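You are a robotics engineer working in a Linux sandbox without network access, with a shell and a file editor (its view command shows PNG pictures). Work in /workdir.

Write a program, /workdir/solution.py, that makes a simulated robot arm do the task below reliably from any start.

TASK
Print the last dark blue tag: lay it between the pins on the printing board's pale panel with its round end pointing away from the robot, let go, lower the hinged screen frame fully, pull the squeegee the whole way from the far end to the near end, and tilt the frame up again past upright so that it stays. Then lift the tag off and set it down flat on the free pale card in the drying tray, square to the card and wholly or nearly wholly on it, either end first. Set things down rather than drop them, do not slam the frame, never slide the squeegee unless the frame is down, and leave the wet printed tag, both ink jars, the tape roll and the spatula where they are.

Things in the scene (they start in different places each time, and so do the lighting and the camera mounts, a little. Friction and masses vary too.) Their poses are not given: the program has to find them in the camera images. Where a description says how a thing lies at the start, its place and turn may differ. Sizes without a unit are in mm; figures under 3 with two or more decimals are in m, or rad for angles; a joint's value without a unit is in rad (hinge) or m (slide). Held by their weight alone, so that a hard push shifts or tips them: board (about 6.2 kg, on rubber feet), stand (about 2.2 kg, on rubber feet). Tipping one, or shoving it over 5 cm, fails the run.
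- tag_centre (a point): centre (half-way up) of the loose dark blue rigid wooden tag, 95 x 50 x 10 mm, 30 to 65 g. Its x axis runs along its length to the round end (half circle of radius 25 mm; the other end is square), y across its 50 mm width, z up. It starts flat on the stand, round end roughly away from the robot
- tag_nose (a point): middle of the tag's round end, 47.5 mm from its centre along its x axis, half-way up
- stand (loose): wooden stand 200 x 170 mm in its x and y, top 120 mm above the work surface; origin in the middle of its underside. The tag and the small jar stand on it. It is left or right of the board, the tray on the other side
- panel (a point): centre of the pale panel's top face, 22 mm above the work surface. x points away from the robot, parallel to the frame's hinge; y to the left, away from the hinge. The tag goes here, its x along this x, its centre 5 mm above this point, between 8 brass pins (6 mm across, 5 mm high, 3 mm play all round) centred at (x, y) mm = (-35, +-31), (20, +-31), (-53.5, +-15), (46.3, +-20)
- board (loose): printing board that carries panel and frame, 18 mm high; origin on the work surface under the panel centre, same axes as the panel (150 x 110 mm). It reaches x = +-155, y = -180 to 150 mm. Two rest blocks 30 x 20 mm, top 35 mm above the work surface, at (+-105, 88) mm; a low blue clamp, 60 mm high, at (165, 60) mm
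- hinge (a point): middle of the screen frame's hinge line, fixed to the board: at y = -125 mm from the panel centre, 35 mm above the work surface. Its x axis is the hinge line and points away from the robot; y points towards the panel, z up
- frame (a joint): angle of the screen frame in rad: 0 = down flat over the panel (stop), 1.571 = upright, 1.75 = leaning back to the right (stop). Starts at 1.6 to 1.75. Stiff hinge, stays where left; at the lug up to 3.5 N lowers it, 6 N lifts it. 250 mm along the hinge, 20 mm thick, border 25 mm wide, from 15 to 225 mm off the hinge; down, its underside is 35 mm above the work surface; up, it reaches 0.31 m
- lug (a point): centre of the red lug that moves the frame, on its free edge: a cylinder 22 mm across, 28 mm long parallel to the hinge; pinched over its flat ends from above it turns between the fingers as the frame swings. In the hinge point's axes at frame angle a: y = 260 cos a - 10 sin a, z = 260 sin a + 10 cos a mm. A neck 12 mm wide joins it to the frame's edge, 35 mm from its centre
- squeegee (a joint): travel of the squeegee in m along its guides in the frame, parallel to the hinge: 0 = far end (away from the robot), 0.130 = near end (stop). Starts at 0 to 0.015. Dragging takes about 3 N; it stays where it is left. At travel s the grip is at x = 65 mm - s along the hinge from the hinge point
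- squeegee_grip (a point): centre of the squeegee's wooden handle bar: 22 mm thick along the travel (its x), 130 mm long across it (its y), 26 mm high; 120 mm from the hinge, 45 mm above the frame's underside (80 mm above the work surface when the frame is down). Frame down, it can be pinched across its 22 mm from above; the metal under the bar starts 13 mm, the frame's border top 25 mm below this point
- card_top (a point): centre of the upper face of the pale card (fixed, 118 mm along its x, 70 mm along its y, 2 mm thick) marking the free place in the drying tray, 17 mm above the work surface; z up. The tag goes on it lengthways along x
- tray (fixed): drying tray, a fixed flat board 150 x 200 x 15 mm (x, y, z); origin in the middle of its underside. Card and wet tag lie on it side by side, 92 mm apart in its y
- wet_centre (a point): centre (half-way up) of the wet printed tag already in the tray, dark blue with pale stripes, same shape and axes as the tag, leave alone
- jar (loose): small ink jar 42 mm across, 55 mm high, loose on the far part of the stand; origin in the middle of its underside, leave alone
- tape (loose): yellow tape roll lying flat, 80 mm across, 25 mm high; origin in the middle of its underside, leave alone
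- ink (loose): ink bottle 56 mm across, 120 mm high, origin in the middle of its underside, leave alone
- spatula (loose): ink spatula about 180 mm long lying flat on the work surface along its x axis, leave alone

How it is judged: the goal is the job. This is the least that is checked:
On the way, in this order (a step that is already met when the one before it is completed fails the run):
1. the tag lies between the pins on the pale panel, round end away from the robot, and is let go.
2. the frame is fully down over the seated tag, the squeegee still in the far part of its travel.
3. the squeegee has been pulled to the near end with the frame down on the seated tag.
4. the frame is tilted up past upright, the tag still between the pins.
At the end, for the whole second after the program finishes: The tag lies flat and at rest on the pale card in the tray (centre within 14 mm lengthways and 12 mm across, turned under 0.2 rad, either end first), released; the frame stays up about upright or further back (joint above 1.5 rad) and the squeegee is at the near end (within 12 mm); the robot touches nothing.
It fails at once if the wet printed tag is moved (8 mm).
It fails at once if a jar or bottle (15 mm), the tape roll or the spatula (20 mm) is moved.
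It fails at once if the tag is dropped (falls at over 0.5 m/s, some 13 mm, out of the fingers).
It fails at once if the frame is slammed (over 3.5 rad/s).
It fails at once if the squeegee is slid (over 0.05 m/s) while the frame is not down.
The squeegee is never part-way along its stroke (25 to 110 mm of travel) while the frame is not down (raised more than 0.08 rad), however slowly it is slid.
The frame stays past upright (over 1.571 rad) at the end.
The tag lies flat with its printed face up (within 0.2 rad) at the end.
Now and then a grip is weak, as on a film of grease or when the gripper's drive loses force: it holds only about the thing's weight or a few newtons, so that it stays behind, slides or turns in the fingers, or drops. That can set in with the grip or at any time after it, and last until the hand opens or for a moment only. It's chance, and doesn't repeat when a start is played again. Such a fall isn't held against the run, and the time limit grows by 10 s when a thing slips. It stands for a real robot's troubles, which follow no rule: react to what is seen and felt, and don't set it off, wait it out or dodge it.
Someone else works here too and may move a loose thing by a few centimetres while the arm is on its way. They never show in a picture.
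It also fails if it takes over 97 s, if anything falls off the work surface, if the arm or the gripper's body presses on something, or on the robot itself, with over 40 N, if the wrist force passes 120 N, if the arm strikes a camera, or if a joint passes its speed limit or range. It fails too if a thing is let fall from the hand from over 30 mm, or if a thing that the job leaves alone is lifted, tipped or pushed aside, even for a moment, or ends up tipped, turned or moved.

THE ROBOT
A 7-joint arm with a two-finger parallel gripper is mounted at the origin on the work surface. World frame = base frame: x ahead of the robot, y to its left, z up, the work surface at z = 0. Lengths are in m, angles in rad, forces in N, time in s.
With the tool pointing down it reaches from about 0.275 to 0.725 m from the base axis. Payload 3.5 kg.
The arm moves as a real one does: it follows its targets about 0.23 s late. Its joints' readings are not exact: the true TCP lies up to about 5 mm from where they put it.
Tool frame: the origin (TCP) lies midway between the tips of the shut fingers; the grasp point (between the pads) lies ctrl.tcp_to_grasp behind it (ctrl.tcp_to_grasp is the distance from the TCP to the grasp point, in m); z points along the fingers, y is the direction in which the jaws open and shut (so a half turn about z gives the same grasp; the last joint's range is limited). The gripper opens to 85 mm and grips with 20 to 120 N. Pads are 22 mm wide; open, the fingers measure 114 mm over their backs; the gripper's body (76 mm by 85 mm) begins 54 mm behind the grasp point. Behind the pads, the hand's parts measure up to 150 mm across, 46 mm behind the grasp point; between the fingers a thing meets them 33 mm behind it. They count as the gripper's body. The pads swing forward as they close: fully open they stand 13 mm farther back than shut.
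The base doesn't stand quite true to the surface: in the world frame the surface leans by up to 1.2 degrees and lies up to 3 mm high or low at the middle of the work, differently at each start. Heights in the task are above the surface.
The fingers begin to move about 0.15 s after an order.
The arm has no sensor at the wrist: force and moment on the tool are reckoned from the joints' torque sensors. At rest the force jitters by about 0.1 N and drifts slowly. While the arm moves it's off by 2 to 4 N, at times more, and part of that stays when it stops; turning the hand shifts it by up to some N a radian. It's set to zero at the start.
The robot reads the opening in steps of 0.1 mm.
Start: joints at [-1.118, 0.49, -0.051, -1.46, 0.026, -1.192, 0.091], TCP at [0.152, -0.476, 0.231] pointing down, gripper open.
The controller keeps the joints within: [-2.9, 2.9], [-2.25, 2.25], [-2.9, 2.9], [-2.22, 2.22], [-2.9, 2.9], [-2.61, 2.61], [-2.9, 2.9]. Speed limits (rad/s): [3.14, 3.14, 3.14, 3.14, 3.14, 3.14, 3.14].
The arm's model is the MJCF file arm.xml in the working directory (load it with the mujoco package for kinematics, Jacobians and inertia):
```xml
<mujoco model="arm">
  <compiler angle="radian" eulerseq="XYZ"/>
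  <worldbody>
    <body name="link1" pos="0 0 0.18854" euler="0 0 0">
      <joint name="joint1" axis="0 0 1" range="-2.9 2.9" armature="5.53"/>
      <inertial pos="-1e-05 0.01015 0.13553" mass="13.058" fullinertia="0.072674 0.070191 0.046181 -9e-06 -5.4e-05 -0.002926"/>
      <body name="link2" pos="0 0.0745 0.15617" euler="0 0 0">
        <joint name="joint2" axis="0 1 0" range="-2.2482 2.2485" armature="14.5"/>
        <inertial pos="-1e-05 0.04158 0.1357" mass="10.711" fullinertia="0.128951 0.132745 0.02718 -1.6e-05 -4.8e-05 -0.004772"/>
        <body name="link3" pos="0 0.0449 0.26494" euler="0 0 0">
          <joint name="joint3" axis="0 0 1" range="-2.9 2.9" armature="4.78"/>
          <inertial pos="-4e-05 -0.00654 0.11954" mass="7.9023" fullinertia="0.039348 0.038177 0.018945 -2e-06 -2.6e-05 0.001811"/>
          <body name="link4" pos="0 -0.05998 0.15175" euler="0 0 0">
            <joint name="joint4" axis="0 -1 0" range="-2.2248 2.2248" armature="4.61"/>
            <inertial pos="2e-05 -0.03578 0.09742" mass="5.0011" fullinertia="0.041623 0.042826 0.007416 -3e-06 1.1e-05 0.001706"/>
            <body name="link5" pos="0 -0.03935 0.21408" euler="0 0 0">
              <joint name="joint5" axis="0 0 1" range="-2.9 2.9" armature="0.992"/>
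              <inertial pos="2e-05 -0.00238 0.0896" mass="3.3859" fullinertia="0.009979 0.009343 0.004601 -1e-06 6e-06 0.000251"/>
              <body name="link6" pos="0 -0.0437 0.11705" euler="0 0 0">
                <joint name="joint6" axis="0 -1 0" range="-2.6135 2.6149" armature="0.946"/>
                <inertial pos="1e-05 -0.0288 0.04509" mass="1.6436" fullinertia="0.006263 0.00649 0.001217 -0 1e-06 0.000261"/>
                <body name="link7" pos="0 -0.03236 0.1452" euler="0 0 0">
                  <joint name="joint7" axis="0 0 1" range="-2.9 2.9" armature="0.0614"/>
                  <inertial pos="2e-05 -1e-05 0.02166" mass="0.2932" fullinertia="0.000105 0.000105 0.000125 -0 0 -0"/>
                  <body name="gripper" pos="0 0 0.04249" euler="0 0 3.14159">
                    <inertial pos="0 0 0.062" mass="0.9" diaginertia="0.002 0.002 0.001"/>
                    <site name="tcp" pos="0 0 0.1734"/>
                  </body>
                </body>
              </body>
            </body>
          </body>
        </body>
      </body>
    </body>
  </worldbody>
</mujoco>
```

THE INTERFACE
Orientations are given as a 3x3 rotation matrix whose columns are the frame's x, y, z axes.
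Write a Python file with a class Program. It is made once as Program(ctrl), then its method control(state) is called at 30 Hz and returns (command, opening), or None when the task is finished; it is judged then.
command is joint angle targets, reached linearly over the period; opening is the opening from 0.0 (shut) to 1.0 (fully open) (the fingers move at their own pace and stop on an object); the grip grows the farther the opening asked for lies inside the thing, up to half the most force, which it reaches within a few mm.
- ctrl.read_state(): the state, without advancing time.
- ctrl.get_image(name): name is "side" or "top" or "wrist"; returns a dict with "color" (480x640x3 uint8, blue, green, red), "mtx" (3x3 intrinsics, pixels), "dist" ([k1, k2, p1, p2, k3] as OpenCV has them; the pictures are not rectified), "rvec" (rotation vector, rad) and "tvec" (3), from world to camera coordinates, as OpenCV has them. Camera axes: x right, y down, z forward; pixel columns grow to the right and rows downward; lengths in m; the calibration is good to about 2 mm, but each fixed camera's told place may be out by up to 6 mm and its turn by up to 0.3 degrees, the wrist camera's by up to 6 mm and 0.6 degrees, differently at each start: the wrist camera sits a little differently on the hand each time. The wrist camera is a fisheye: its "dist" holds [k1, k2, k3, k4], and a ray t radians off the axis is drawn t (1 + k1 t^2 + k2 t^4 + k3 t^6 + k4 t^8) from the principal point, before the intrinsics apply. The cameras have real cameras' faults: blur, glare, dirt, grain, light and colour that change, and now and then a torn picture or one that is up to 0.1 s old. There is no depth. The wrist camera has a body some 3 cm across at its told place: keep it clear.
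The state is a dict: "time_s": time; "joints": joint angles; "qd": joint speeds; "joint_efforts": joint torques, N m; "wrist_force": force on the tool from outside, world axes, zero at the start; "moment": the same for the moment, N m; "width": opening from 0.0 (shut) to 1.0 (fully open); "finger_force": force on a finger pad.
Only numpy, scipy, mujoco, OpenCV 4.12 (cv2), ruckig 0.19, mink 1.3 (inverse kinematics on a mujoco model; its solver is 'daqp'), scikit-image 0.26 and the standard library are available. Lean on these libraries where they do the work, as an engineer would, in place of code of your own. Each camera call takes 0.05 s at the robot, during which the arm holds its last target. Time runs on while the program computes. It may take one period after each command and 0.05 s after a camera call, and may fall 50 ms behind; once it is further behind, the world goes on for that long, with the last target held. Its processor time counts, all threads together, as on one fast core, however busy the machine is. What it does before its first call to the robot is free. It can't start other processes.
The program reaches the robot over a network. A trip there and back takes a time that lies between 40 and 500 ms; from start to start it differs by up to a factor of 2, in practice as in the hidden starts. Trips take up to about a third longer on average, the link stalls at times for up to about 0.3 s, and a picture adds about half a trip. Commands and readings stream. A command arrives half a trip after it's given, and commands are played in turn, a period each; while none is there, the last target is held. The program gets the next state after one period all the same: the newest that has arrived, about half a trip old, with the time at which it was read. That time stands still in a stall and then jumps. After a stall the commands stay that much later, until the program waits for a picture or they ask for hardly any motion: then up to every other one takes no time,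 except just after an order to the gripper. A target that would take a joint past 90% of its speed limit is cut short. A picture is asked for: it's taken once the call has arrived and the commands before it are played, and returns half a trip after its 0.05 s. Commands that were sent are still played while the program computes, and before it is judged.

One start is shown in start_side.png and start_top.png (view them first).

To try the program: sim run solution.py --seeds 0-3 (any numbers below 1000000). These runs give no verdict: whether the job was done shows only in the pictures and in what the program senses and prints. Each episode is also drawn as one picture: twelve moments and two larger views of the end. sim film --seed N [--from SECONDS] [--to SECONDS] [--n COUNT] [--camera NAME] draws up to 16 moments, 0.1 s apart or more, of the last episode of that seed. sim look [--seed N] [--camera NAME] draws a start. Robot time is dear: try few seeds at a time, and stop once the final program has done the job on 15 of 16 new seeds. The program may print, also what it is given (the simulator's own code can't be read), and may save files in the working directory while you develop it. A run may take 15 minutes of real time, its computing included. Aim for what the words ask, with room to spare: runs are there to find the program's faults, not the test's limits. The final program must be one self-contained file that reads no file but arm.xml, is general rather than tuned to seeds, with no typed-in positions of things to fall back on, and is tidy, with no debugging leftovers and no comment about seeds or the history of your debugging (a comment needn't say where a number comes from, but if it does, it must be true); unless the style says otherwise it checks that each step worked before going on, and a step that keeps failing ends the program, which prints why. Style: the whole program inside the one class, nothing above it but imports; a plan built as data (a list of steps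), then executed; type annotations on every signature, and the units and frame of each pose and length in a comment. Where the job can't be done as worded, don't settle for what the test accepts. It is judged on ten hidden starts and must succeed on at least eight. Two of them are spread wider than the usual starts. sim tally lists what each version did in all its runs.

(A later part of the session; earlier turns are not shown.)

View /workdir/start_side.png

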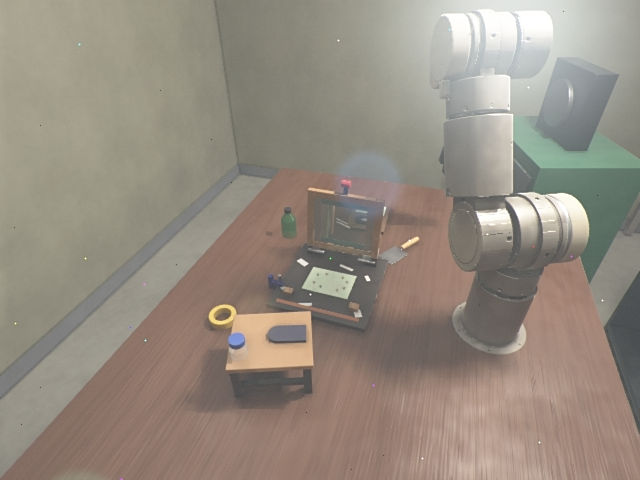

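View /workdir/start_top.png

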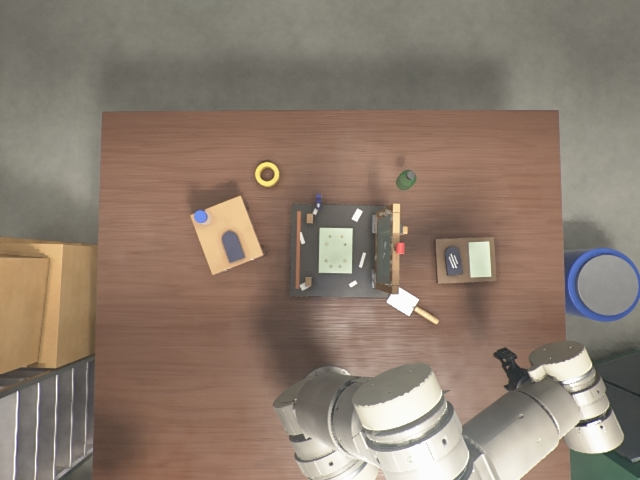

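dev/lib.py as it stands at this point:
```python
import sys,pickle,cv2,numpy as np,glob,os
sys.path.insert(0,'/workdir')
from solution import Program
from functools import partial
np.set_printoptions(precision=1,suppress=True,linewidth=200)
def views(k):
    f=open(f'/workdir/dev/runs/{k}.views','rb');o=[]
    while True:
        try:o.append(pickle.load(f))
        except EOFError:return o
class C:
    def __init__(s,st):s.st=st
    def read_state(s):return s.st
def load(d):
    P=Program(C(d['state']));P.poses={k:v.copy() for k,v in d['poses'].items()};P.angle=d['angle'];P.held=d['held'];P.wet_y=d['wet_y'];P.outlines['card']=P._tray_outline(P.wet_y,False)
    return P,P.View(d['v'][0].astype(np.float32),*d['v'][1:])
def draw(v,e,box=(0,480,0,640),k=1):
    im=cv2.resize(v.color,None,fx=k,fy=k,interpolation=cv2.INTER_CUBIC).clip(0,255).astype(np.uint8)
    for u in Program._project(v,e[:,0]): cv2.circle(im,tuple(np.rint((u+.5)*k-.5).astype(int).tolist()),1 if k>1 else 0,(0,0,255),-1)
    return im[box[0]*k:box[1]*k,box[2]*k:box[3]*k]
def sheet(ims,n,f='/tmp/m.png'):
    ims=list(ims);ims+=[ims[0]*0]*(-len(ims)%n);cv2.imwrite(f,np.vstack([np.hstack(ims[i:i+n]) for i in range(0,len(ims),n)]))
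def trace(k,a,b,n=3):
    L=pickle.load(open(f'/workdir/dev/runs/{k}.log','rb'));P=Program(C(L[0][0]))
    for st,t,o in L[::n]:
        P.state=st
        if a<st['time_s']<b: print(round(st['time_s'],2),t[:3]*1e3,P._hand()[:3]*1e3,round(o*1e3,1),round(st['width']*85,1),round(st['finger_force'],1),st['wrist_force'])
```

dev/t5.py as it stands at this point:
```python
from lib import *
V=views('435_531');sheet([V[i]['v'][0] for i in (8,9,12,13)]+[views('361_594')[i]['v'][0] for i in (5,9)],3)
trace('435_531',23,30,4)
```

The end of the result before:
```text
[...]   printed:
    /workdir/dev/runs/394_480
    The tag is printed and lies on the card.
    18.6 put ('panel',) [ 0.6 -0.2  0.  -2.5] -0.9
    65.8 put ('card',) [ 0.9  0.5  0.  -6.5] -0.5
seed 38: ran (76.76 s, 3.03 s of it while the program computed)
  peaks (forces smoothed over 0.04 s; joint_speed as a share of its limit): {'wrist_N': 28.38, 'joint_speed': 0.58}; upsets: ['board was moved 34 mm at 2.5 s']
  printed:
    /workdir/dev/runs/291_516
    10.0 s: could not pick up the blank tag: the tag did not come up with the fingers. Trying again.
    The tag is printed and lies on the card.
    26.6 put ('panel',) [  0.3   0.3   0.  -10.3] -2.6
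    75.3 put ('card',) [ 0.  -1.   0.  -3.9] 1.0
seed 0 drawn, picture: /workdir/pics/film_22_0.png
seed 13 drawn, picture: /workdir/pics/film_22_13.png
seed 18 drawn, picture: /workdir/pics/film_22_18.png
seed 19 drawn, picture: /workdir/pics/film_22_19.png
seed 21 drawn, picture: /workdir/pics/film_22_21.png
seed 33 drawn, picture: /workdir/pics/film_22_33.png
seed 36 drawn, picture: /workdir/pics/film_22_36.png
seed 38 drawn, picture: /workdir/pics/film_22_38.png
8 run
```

```bash
cd /workdir; sed -n '/lay the/,$p' dev/runs/435_531.txt | head -40; sed -n 10,45p dev/runs/291_516.txt; grep -hE "frame [-0-9N]|lead" dev/runs/*.txt | paste - - - - - - - | tr -s ' '; cat > dev/t5.py <<'E'
from lib import *
V=views('435_531');sheet([V[i]['v'][0] for i in (14,15,17,18,19)]+[views('291_516')[i]['v'][0] for i in (3,)],3)
trace('291_516',7.3,10,2)
E
python dev/t5.py
```

View /tmp/m.png

```text
56.2 == lay the tag on the card
59.7   v14 fit _to_world [ 427.8 -383.2   14.5  146.9] 0.98
61.4   v15 fit _to_world [ 428.2 -383.1   16.4  147.7] 0.54
61.4   v15 match [ 427.8 -383.2   14.5  146.9] 0.36
61.4   v15 fit _to_world [ 428.2 -383.1   16.4  147.7] 0.54
61.8   v16 fit _to_world [ 428.  -383.3   16.2  148.5] 0.56
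61.8   v16 match [ 427.8 -383.2   14.5  146.9] 0.36
61.8   v16 fit _to_world [ 428.  -383.3   16.2  148.5] 0.56
61.8   v16 fit shape [ 2.5  3.5  1.6 -0.2] 0.84
62.6 approach True
63.7 feel True [ 0.   0.  -5.4  0. ] [ 425.5 -383.4   15.9  148.5]
65.6   v17 fit _to_world [ 427.2 -382.9   15.5  148.7] 0.45
65.6   v17 match [ 426.  -383.3   16.2  148.5] 0.42
65.6   v17 fit _to_world [ 427.1 -382.9   15.5  148.7] 0.45
66.1   v18 fit _to_world [ 427.3 -382.8   15.7  146.5] 0.45
66.1   v18 match [ 428.  -383.3   16.2  148.5] 0.41
66.1   v18 fit _to_world [ 427.3 -382.8   15.7  146.5] 0.45
67.4   v19 fit _to_world [ 427.1 -382.9   15.4  145.1] 0.41
67.4   v19 match [ 426.  -383.3   16.2  148.5] 0.36
67.4   v19 fit _to_world [ 427.1 -382.9   15.4  145.2] 0.41
68.9   v20 fit _to_world [ 427.2 -382.6   14.9  146.1] 0.41
68.9   v20 match [ 428.  -381.3   16.2  148.5] 0.4
68.9   v20 fit _to_world [ 427.2 -382.6   15.   146.2] 0.41
69.7 !! the wrist camera does not see the card
69.7 peakF [ 3.   3.3 16.7]
69.7 == pick up the printed tag
71.1   v21 match [ 210.5 -580.8   22.   658.4] 0.47
71.1   v21 fit _tag_silhouette [ 209.2 -583.7   17.   679.9] 0.69
71.1   v21 match [  483.5   415.    130.  -1641.6] 0.33
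71.1   v21 fit _tag_silhouette [  483.5   415.    120.  -1641.6] 0.0
74.2   v22 match [ 202.7 -663.7   27.  1279.9] 0.17
74.2   v22 fit _tag_silhouette [ 202.6 -664.2   17.4 1280.3] 0.03
74.7   v23 match [ 201.2 -662.2   27.  1279.9] 0.17
74.7   v23 fit _tag_silhouette [ 201.6 -662.6   17.2 1285.3] 0.06
76.1   v24 match [ 201.2 -507.7   27.    79.9] 0.19
76.1   v24 fit _tag_silhouette [ 200.4 -506.9   17.2   85. ] 0.11
77.7   v25 match [ 273.2 -486.7   27.   619.9] 0.15
77.7   v25 fit _tag_silhouette [ 274.6 -485.9   18.5  628.7] 0.35
78.3 !! the wrist camera does not see the tag
78.3 peakF [4.  3.7 4.1]
4.1   v1 fit pads [ 5.7  0.  -1.5] 0.79
4.1   v2 match [ 502.5  307.   130.  -540. ] 0.89
4.1   v2 fit _tag_silhouette [ 501.9  307.3  119.3 -519.7] 0.99
5.5   v2 fit pads [ 5.6 -0.1 -2.1] 0.75
5.5   v3 match [ 501.4  308.3  129.3 -519.7] 0.88
5.5   v3 fit _tag_silhouette [ 501.3  308.2  118.6 -515.6] 0.91
6.6 approach True
7.9 feel True [ 0.   0.  -5.8  0. ] [ 498.7  309.7  111.6 -515.6]
10.0 !! the tag did not come up with the fingers
10.0 peakF [ 7.4  5.7 21.4]
10.0 == pick up the blank tag
11.7   v3 fit pads [ 5.7  0.2 -0.8] 0.67
11.7   v4 match [ 503.9  310.7  128.9 -515.6] 0.89
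11.7   v4 fit _tag_silhouette [ 503.5  310.   119.5 -544.6] 0.95
13.3   v4 fit pads [ 5.6 -0.  -1.9] 0.69
13.3   v5 match [ 504.5  311.   129.5 -544.6] 0.86
13.3   v5 fit _tag_silhouette [ 503.4  310.7  119.1 -540.6] 0.92
14.3 approach True
15.6 feel True [ 0.   0.  -6.3  0. ] [ 500.8  312.3  111.5 -540.6]
17.3 peakF [ 4.1  5.6 15.4]
17.3 == seat the tag between the pins
20.1   v6 fit _to_world [ 498.9  -65.2   23.6 -123.7] 0.6
20.1   v6 match [ 529.  -69.   22. -130.] 0.92
20.1   v6 fit _to_world [ 528.   -68.5   27.6 -126.2] 1.0
22.1   v7 fit _to_world [ 527.7  -67.5   28.5 -128.2] 1.0
22.1   v7 fit shape [  2.2 -14.5   3.   -0.2] 0.91
22.7 approach True
24.4 feel True [ 0.   0.  -9.6  0. ] [ 525.5  -67.    24.  -128.2]
26.4   v8 fit _to_world [ 527.8  -68.3   27.2 -127.6] 1.0
26.6   v9 match [ 528.7  -68.    38.5 -128.2] 0.88
26.6   v9 fit _tag_silhouette [ 528.2  -68.1   27.2 -137.9] 0.92
26.6 put ('panel',) [  0.3   0.3   0.  -10.3] -2.6
26.6 peakF [ 5.3  5.1 22.9]
26.6 == lower the frame
29.6   v10 frame 1.59 [-6.   0.8  0.   0. ]
31.3 approach True
20.8 v8 frame 1.75 [-6. 0.7 0. 0. ]	26.2 lead True [ 7.5 12.4 14.1] 27.3 43.5	29.8 v9 frame 0.025 [-3. 0.3 0. 0. ]	35.5 lead True [ 4.7 6.1 18.5] 21.1 34.7	39.7 v10 frame 0.02 [-3. 0.3 0. 0. ]	45.6 lead True [14.6 9.4 10.5] 27.1 32.6	47.4 v11 frame 1.664 [-6. 0.7 0. 0. ]
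29.6 v10 frame 1.59 [-6. 0.8 0. 0. ]	35.0 lead True [ 7.5 11. 14.5] 27.3 43.8	39.4 v11 frame 0.01 [-1.5 0.2 0. 0. ]	45.0 lead True [ 4.4 6.2 19.6] 21.1 34.9	49.0 v12 frame 0.005 [-1.5 0.2 0. 0. ]	54.9 lead True [ 8.9 10.1 13.7] 27.1 33.9	56.7 v13 frame 1.662 [-6. 0.8 0. 0. ]
21.4 v8 frame 1.6 [ 4.5 -0.5 0. 0. ]	27.0 lead True [10.3 9.6 9.1] 27.3 41.0	31.3 v9 frame 0.01 [-1.5 0.2 0. 0. ]	36.7 lead True [ 5.2 6.5 18.3] 21.1 34.2	40.0 v10 frame 0.01 [-1.5 0.2 0. 0. ]	45.7 lead True [13.5 9.6 11.5] 27.1 33.2	47.4 v11 frame 1.671 [ 3. -0.3 0. 0. ]
21.5 v8 frame 1.65 [0. 0. 0. 0.]	27.3 lead True [ 6.8 10.4 13.1] 27.3 40.8	31.0 v9 frame 0.005 [-1.5 -0.1 0. 0. ]	36.7 lead True [ 5.9 6.3 17.5] 21.1 34.4	40.7 v10 frame 0.005 [-1.5 -0.1 0. 0. ]	46.5 lead True [14.3 9.7 12.5] 27.1 34.2	48.3 v11 frame 1.68 [0. 0. 0. 0.]
21.3 v8 frame 1.68 [ 1.5 -0.2 0. 0. ]	26.7 lead True [ 6.6 12.3 11.1] 27.3 43.2	30.8 v9 frame 0.01 [0. 0. 0. 0.]	36.1 lead True [ 5.1 5.1 17.3] 21.1 33.9	39.4 v10 frame 0.005 [0. 0. 0. 0.]	45.4 lead True [13.9 11.6 12.1] 27.1 33.2	47.0 v11 frame 1.663 [ 1.5 -0.2 0. 0. ]
21.1 v8 frame 1.765 [0. 0. 0. 0.]	26.9 lead True [13.5 9.5 11.7] 27.3 41.8	30.8 v9 frame 0.01 [1.5 0.1 0. 0. ]	36.6 lead True [ 5.5 6.1 18. ] 21.1 34.9	40.5 v10 frame 0.015 [1.5 0.1 0. 0. ]	46.4 lead True [12.7 7.2 14.6] 27.1 34.5	48.1 v11 frame 1.687 [0. 0. 0. 0.]
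22.1 v8 frame 1.65 [0. 0. 0. 0.]	27.9 lead True [ 5.8 10.1 12.9] 27.1 38.7	31.1 v9 frame -0.015 [-3. 0.4 0. 0. ]	36.4 lead True [ 4.4 5.8 14.8] 21.1 32.1	40.0 v10 frame -0.0 [-3. 0.4 0. 0. ]	46.0 lead True [17.1 8.6 14.2] 27.1 33.9	47.7 v11 frame 1.687 [0. 0. 0. 0.]
21.6 v8 frame 1.665 [-4.5 0.5 0. 0. ]	27.2 lead True [10.5 8.7 14.2] 27.3 40.0	30.1 v9 frame 0.015 [-3. 0.4 0. 0. ]	35.7 lead True [ 4.8 7.7 18.3] 21.1 34.6	39.8 v10 frame 0.015 [-3. 0.4 0. 0. ]	45.6 lead True [10.7 6.5 13. ] 27.1 34.4	47.2 v11 frame 1.685 [-4.5 0.5 0. 0. ]
7.33 [498.7 309.7 112.2] [498.8 309.6 114.9] 68.0 68.0 0.0 [0.4 0.6 2. ]
7.4 [498.7 309.7 111.7] [498.8 309.6 114.6] 68.0 68.0 0.0 [0.3 0.3 2. ]
7.47 [498.7 309.7 111.3] [498.8 309.6 114.2] 68.0 68.0 0.0 [0.2 0.4 2. ]
7.53 [498.7 309.7 110.8] [498.8 309.6 113.8] 68.0 68.0 0.0 [0.1 0.4 2.1]
7.6 [498.7 309.7 110.3] [498.8 309.6 113.3] 68.0 68.0 0.0 [0.2 0.3 2.2]
7.67 [498.7 309.7 109.9] [498.7 309.7 112.8] 68.0 68.0 0.0 [0.2 0.4 2.4]
7.73 [498.7 309.7 109.4] [498.7 309.7 112.3] 68.0 68.0 0.0 [0.1 0.4 2.4]
7.8 [498.7 309.7 108.9] [498.7 309.7 111.9] 68.0 68.0 0.0 [0.2 0.4 2.5]
7.87 [498.7 309.7 108.5] [498.7 309.7 111.6] 68.0 68.0 1.9 [-0.7  0.5  6.2]
7.93 [498.7 309.7 112.2] [498.8 309.7 111.5] 68.0 68.0 3.7 [-1.9  0.3  9.7]
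8.0 [498.8 309.7 114.8] [498.8 309.7 111.4] 68.0 68.0 5.6 [-3.   0.1 13.6]
8.07 [498.8 309.7 116.8] [498.8 309.7 111.3] 68.0 68.0 7.7 [-4.1  0.1 17.8]
8.13 [498.8 309.7 116.9] [498.9 309.7 111.2] 68.0 68.0 9.5 [-5.2  0.2 21.4]
8.2 [498.8 309.7 116.9] [498.8 309.7 111.2] 0.0 68.0 9.4 [-5.2  0.2 21.2]
8.28 [498.8 309.7 116.9] [498.8 309.6 111.2] 0.0 68.0 8.5 [-3.4  1.  19.3]
8.33 [498.8 309.7 116.9] [498.6 309.6 111.4] 0.0 68.0 4.5 [ 1.3  2.2 10.8]
8.4 [498.8 309.7 116.9] [498.  309.2 111.7] 0.0 68.0 0.1 [0.6 0.8 1.4]
8.46 [498.8 309.7 116.9] [497.4 308.7 112.2] 0.0 67.5 0.0 [0.3 0.6 0.7]
8.53 [498.8 309.7 116.9] [497.5 308.4 113.9] 0.0 57.5 4.8 [-2.2 -1.   9.7]
8.6 [498.8 309.7 116.9] [498.  308.3 115.8] 0.0 48.0 63.9 [-7.4 -5.7 16.8]
8.67 [498.8 309.7 116.9] [498.6 309.2 115.9] 0.0 48.0 68.1 [ 1.7 -0.5  9.6]
8.72 [498.8 309.7 117. ] [498.6 309.2 116.2] 0.0 48.0 63.0 [0.4 0.  2.2]
8.8 [498.8 309.7 118.8] [498.5 309.3 116.1] 0.0 48.0 64.5 [-0.   0.1  5. ]
8.88 [498.8 309.7 122.7] [498.3 309.4 115.9] 0.0 49.2 22.4 [-0.2  0.8  1.9]
8.93 [498.8 309.7 126.6] [498.3 309.3 115.8] 0.0 49.7 5.5 [-0.2  0.5  1.2]
9.0 [498.8 309.7 128.8] [498.3 309.5 116. ] 0.0 49.7 4.8 [ 0.1  0.6 -0.2]
9.07 [498.8 309.7 128.9] [498.2 309.4 116.5] 0.0 49.7 4.7 [ 0.   0.5 -0.7]
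9.13 [498.8 309.7 128.9] [498.2 309.4 118.1] 0.0 49.7 4.3 [-0.   0.6 -1.2]
9.2 [498.8 309.7 128.9] [498.4 309.5 120.9] 0.0 49.7 3.5 [-0.5  0.9 -1.4]
9.28 [498.8 309.7 128.9] [498.9 309.8 124.4] 0.0 49.3 5.2 [ 0.1  1.  -1.3]
9.33 [498.8 309.7 128.9] [499.1 309.9 126.4] 0.0 44.1 0.1 [-0.1  0.6 -0.9]
9.4 [498.8 309.7 128.9] [499.1 309.9 127.7] 0.0 33.6 1.3 [-0.2  0.3  0.7]
9.47 [498.8 309.7 128.9] [499.4 309.9 128.8] 0.0 21.8 1.1 [0.9 1.3 2.3]
9.53 [498.8 309.7 128.9] [499.3 310.1 128.9] 68.0 12.5 2.4 [0.1 0.7 4.1]
9.6 [498.8 309.7 128.9] [499.  309.9 128.8] 68.0 1.8 0.9 [0.  0.5 1.3]
9.67 [498.8 309.7 128.9] [498.9 309.7 128.7] 68.0 0.0 0.3 [0.4 0.7 0.4]
9.73 [498.8 309.7 128.9] [498.7 309.8 128.7] 68.0 0.0 0.8 [0.2 0.9 1.2]
9.8 [498.9 309.6 129.5] [499.  310.1 129. ] 68.0 8.3 0.7 [1.  1.8 1.7]
9.86 [499.  309.4 133.1] [499.  310.4 128.9] 68.0 16.9 1.2 [1.4 2.7 2.5]
9.94 [499.1 309.  138. ] [498.5 309.8 128.6] 68.0 29.4 0.0 [0.1 0.9 0.3]
```

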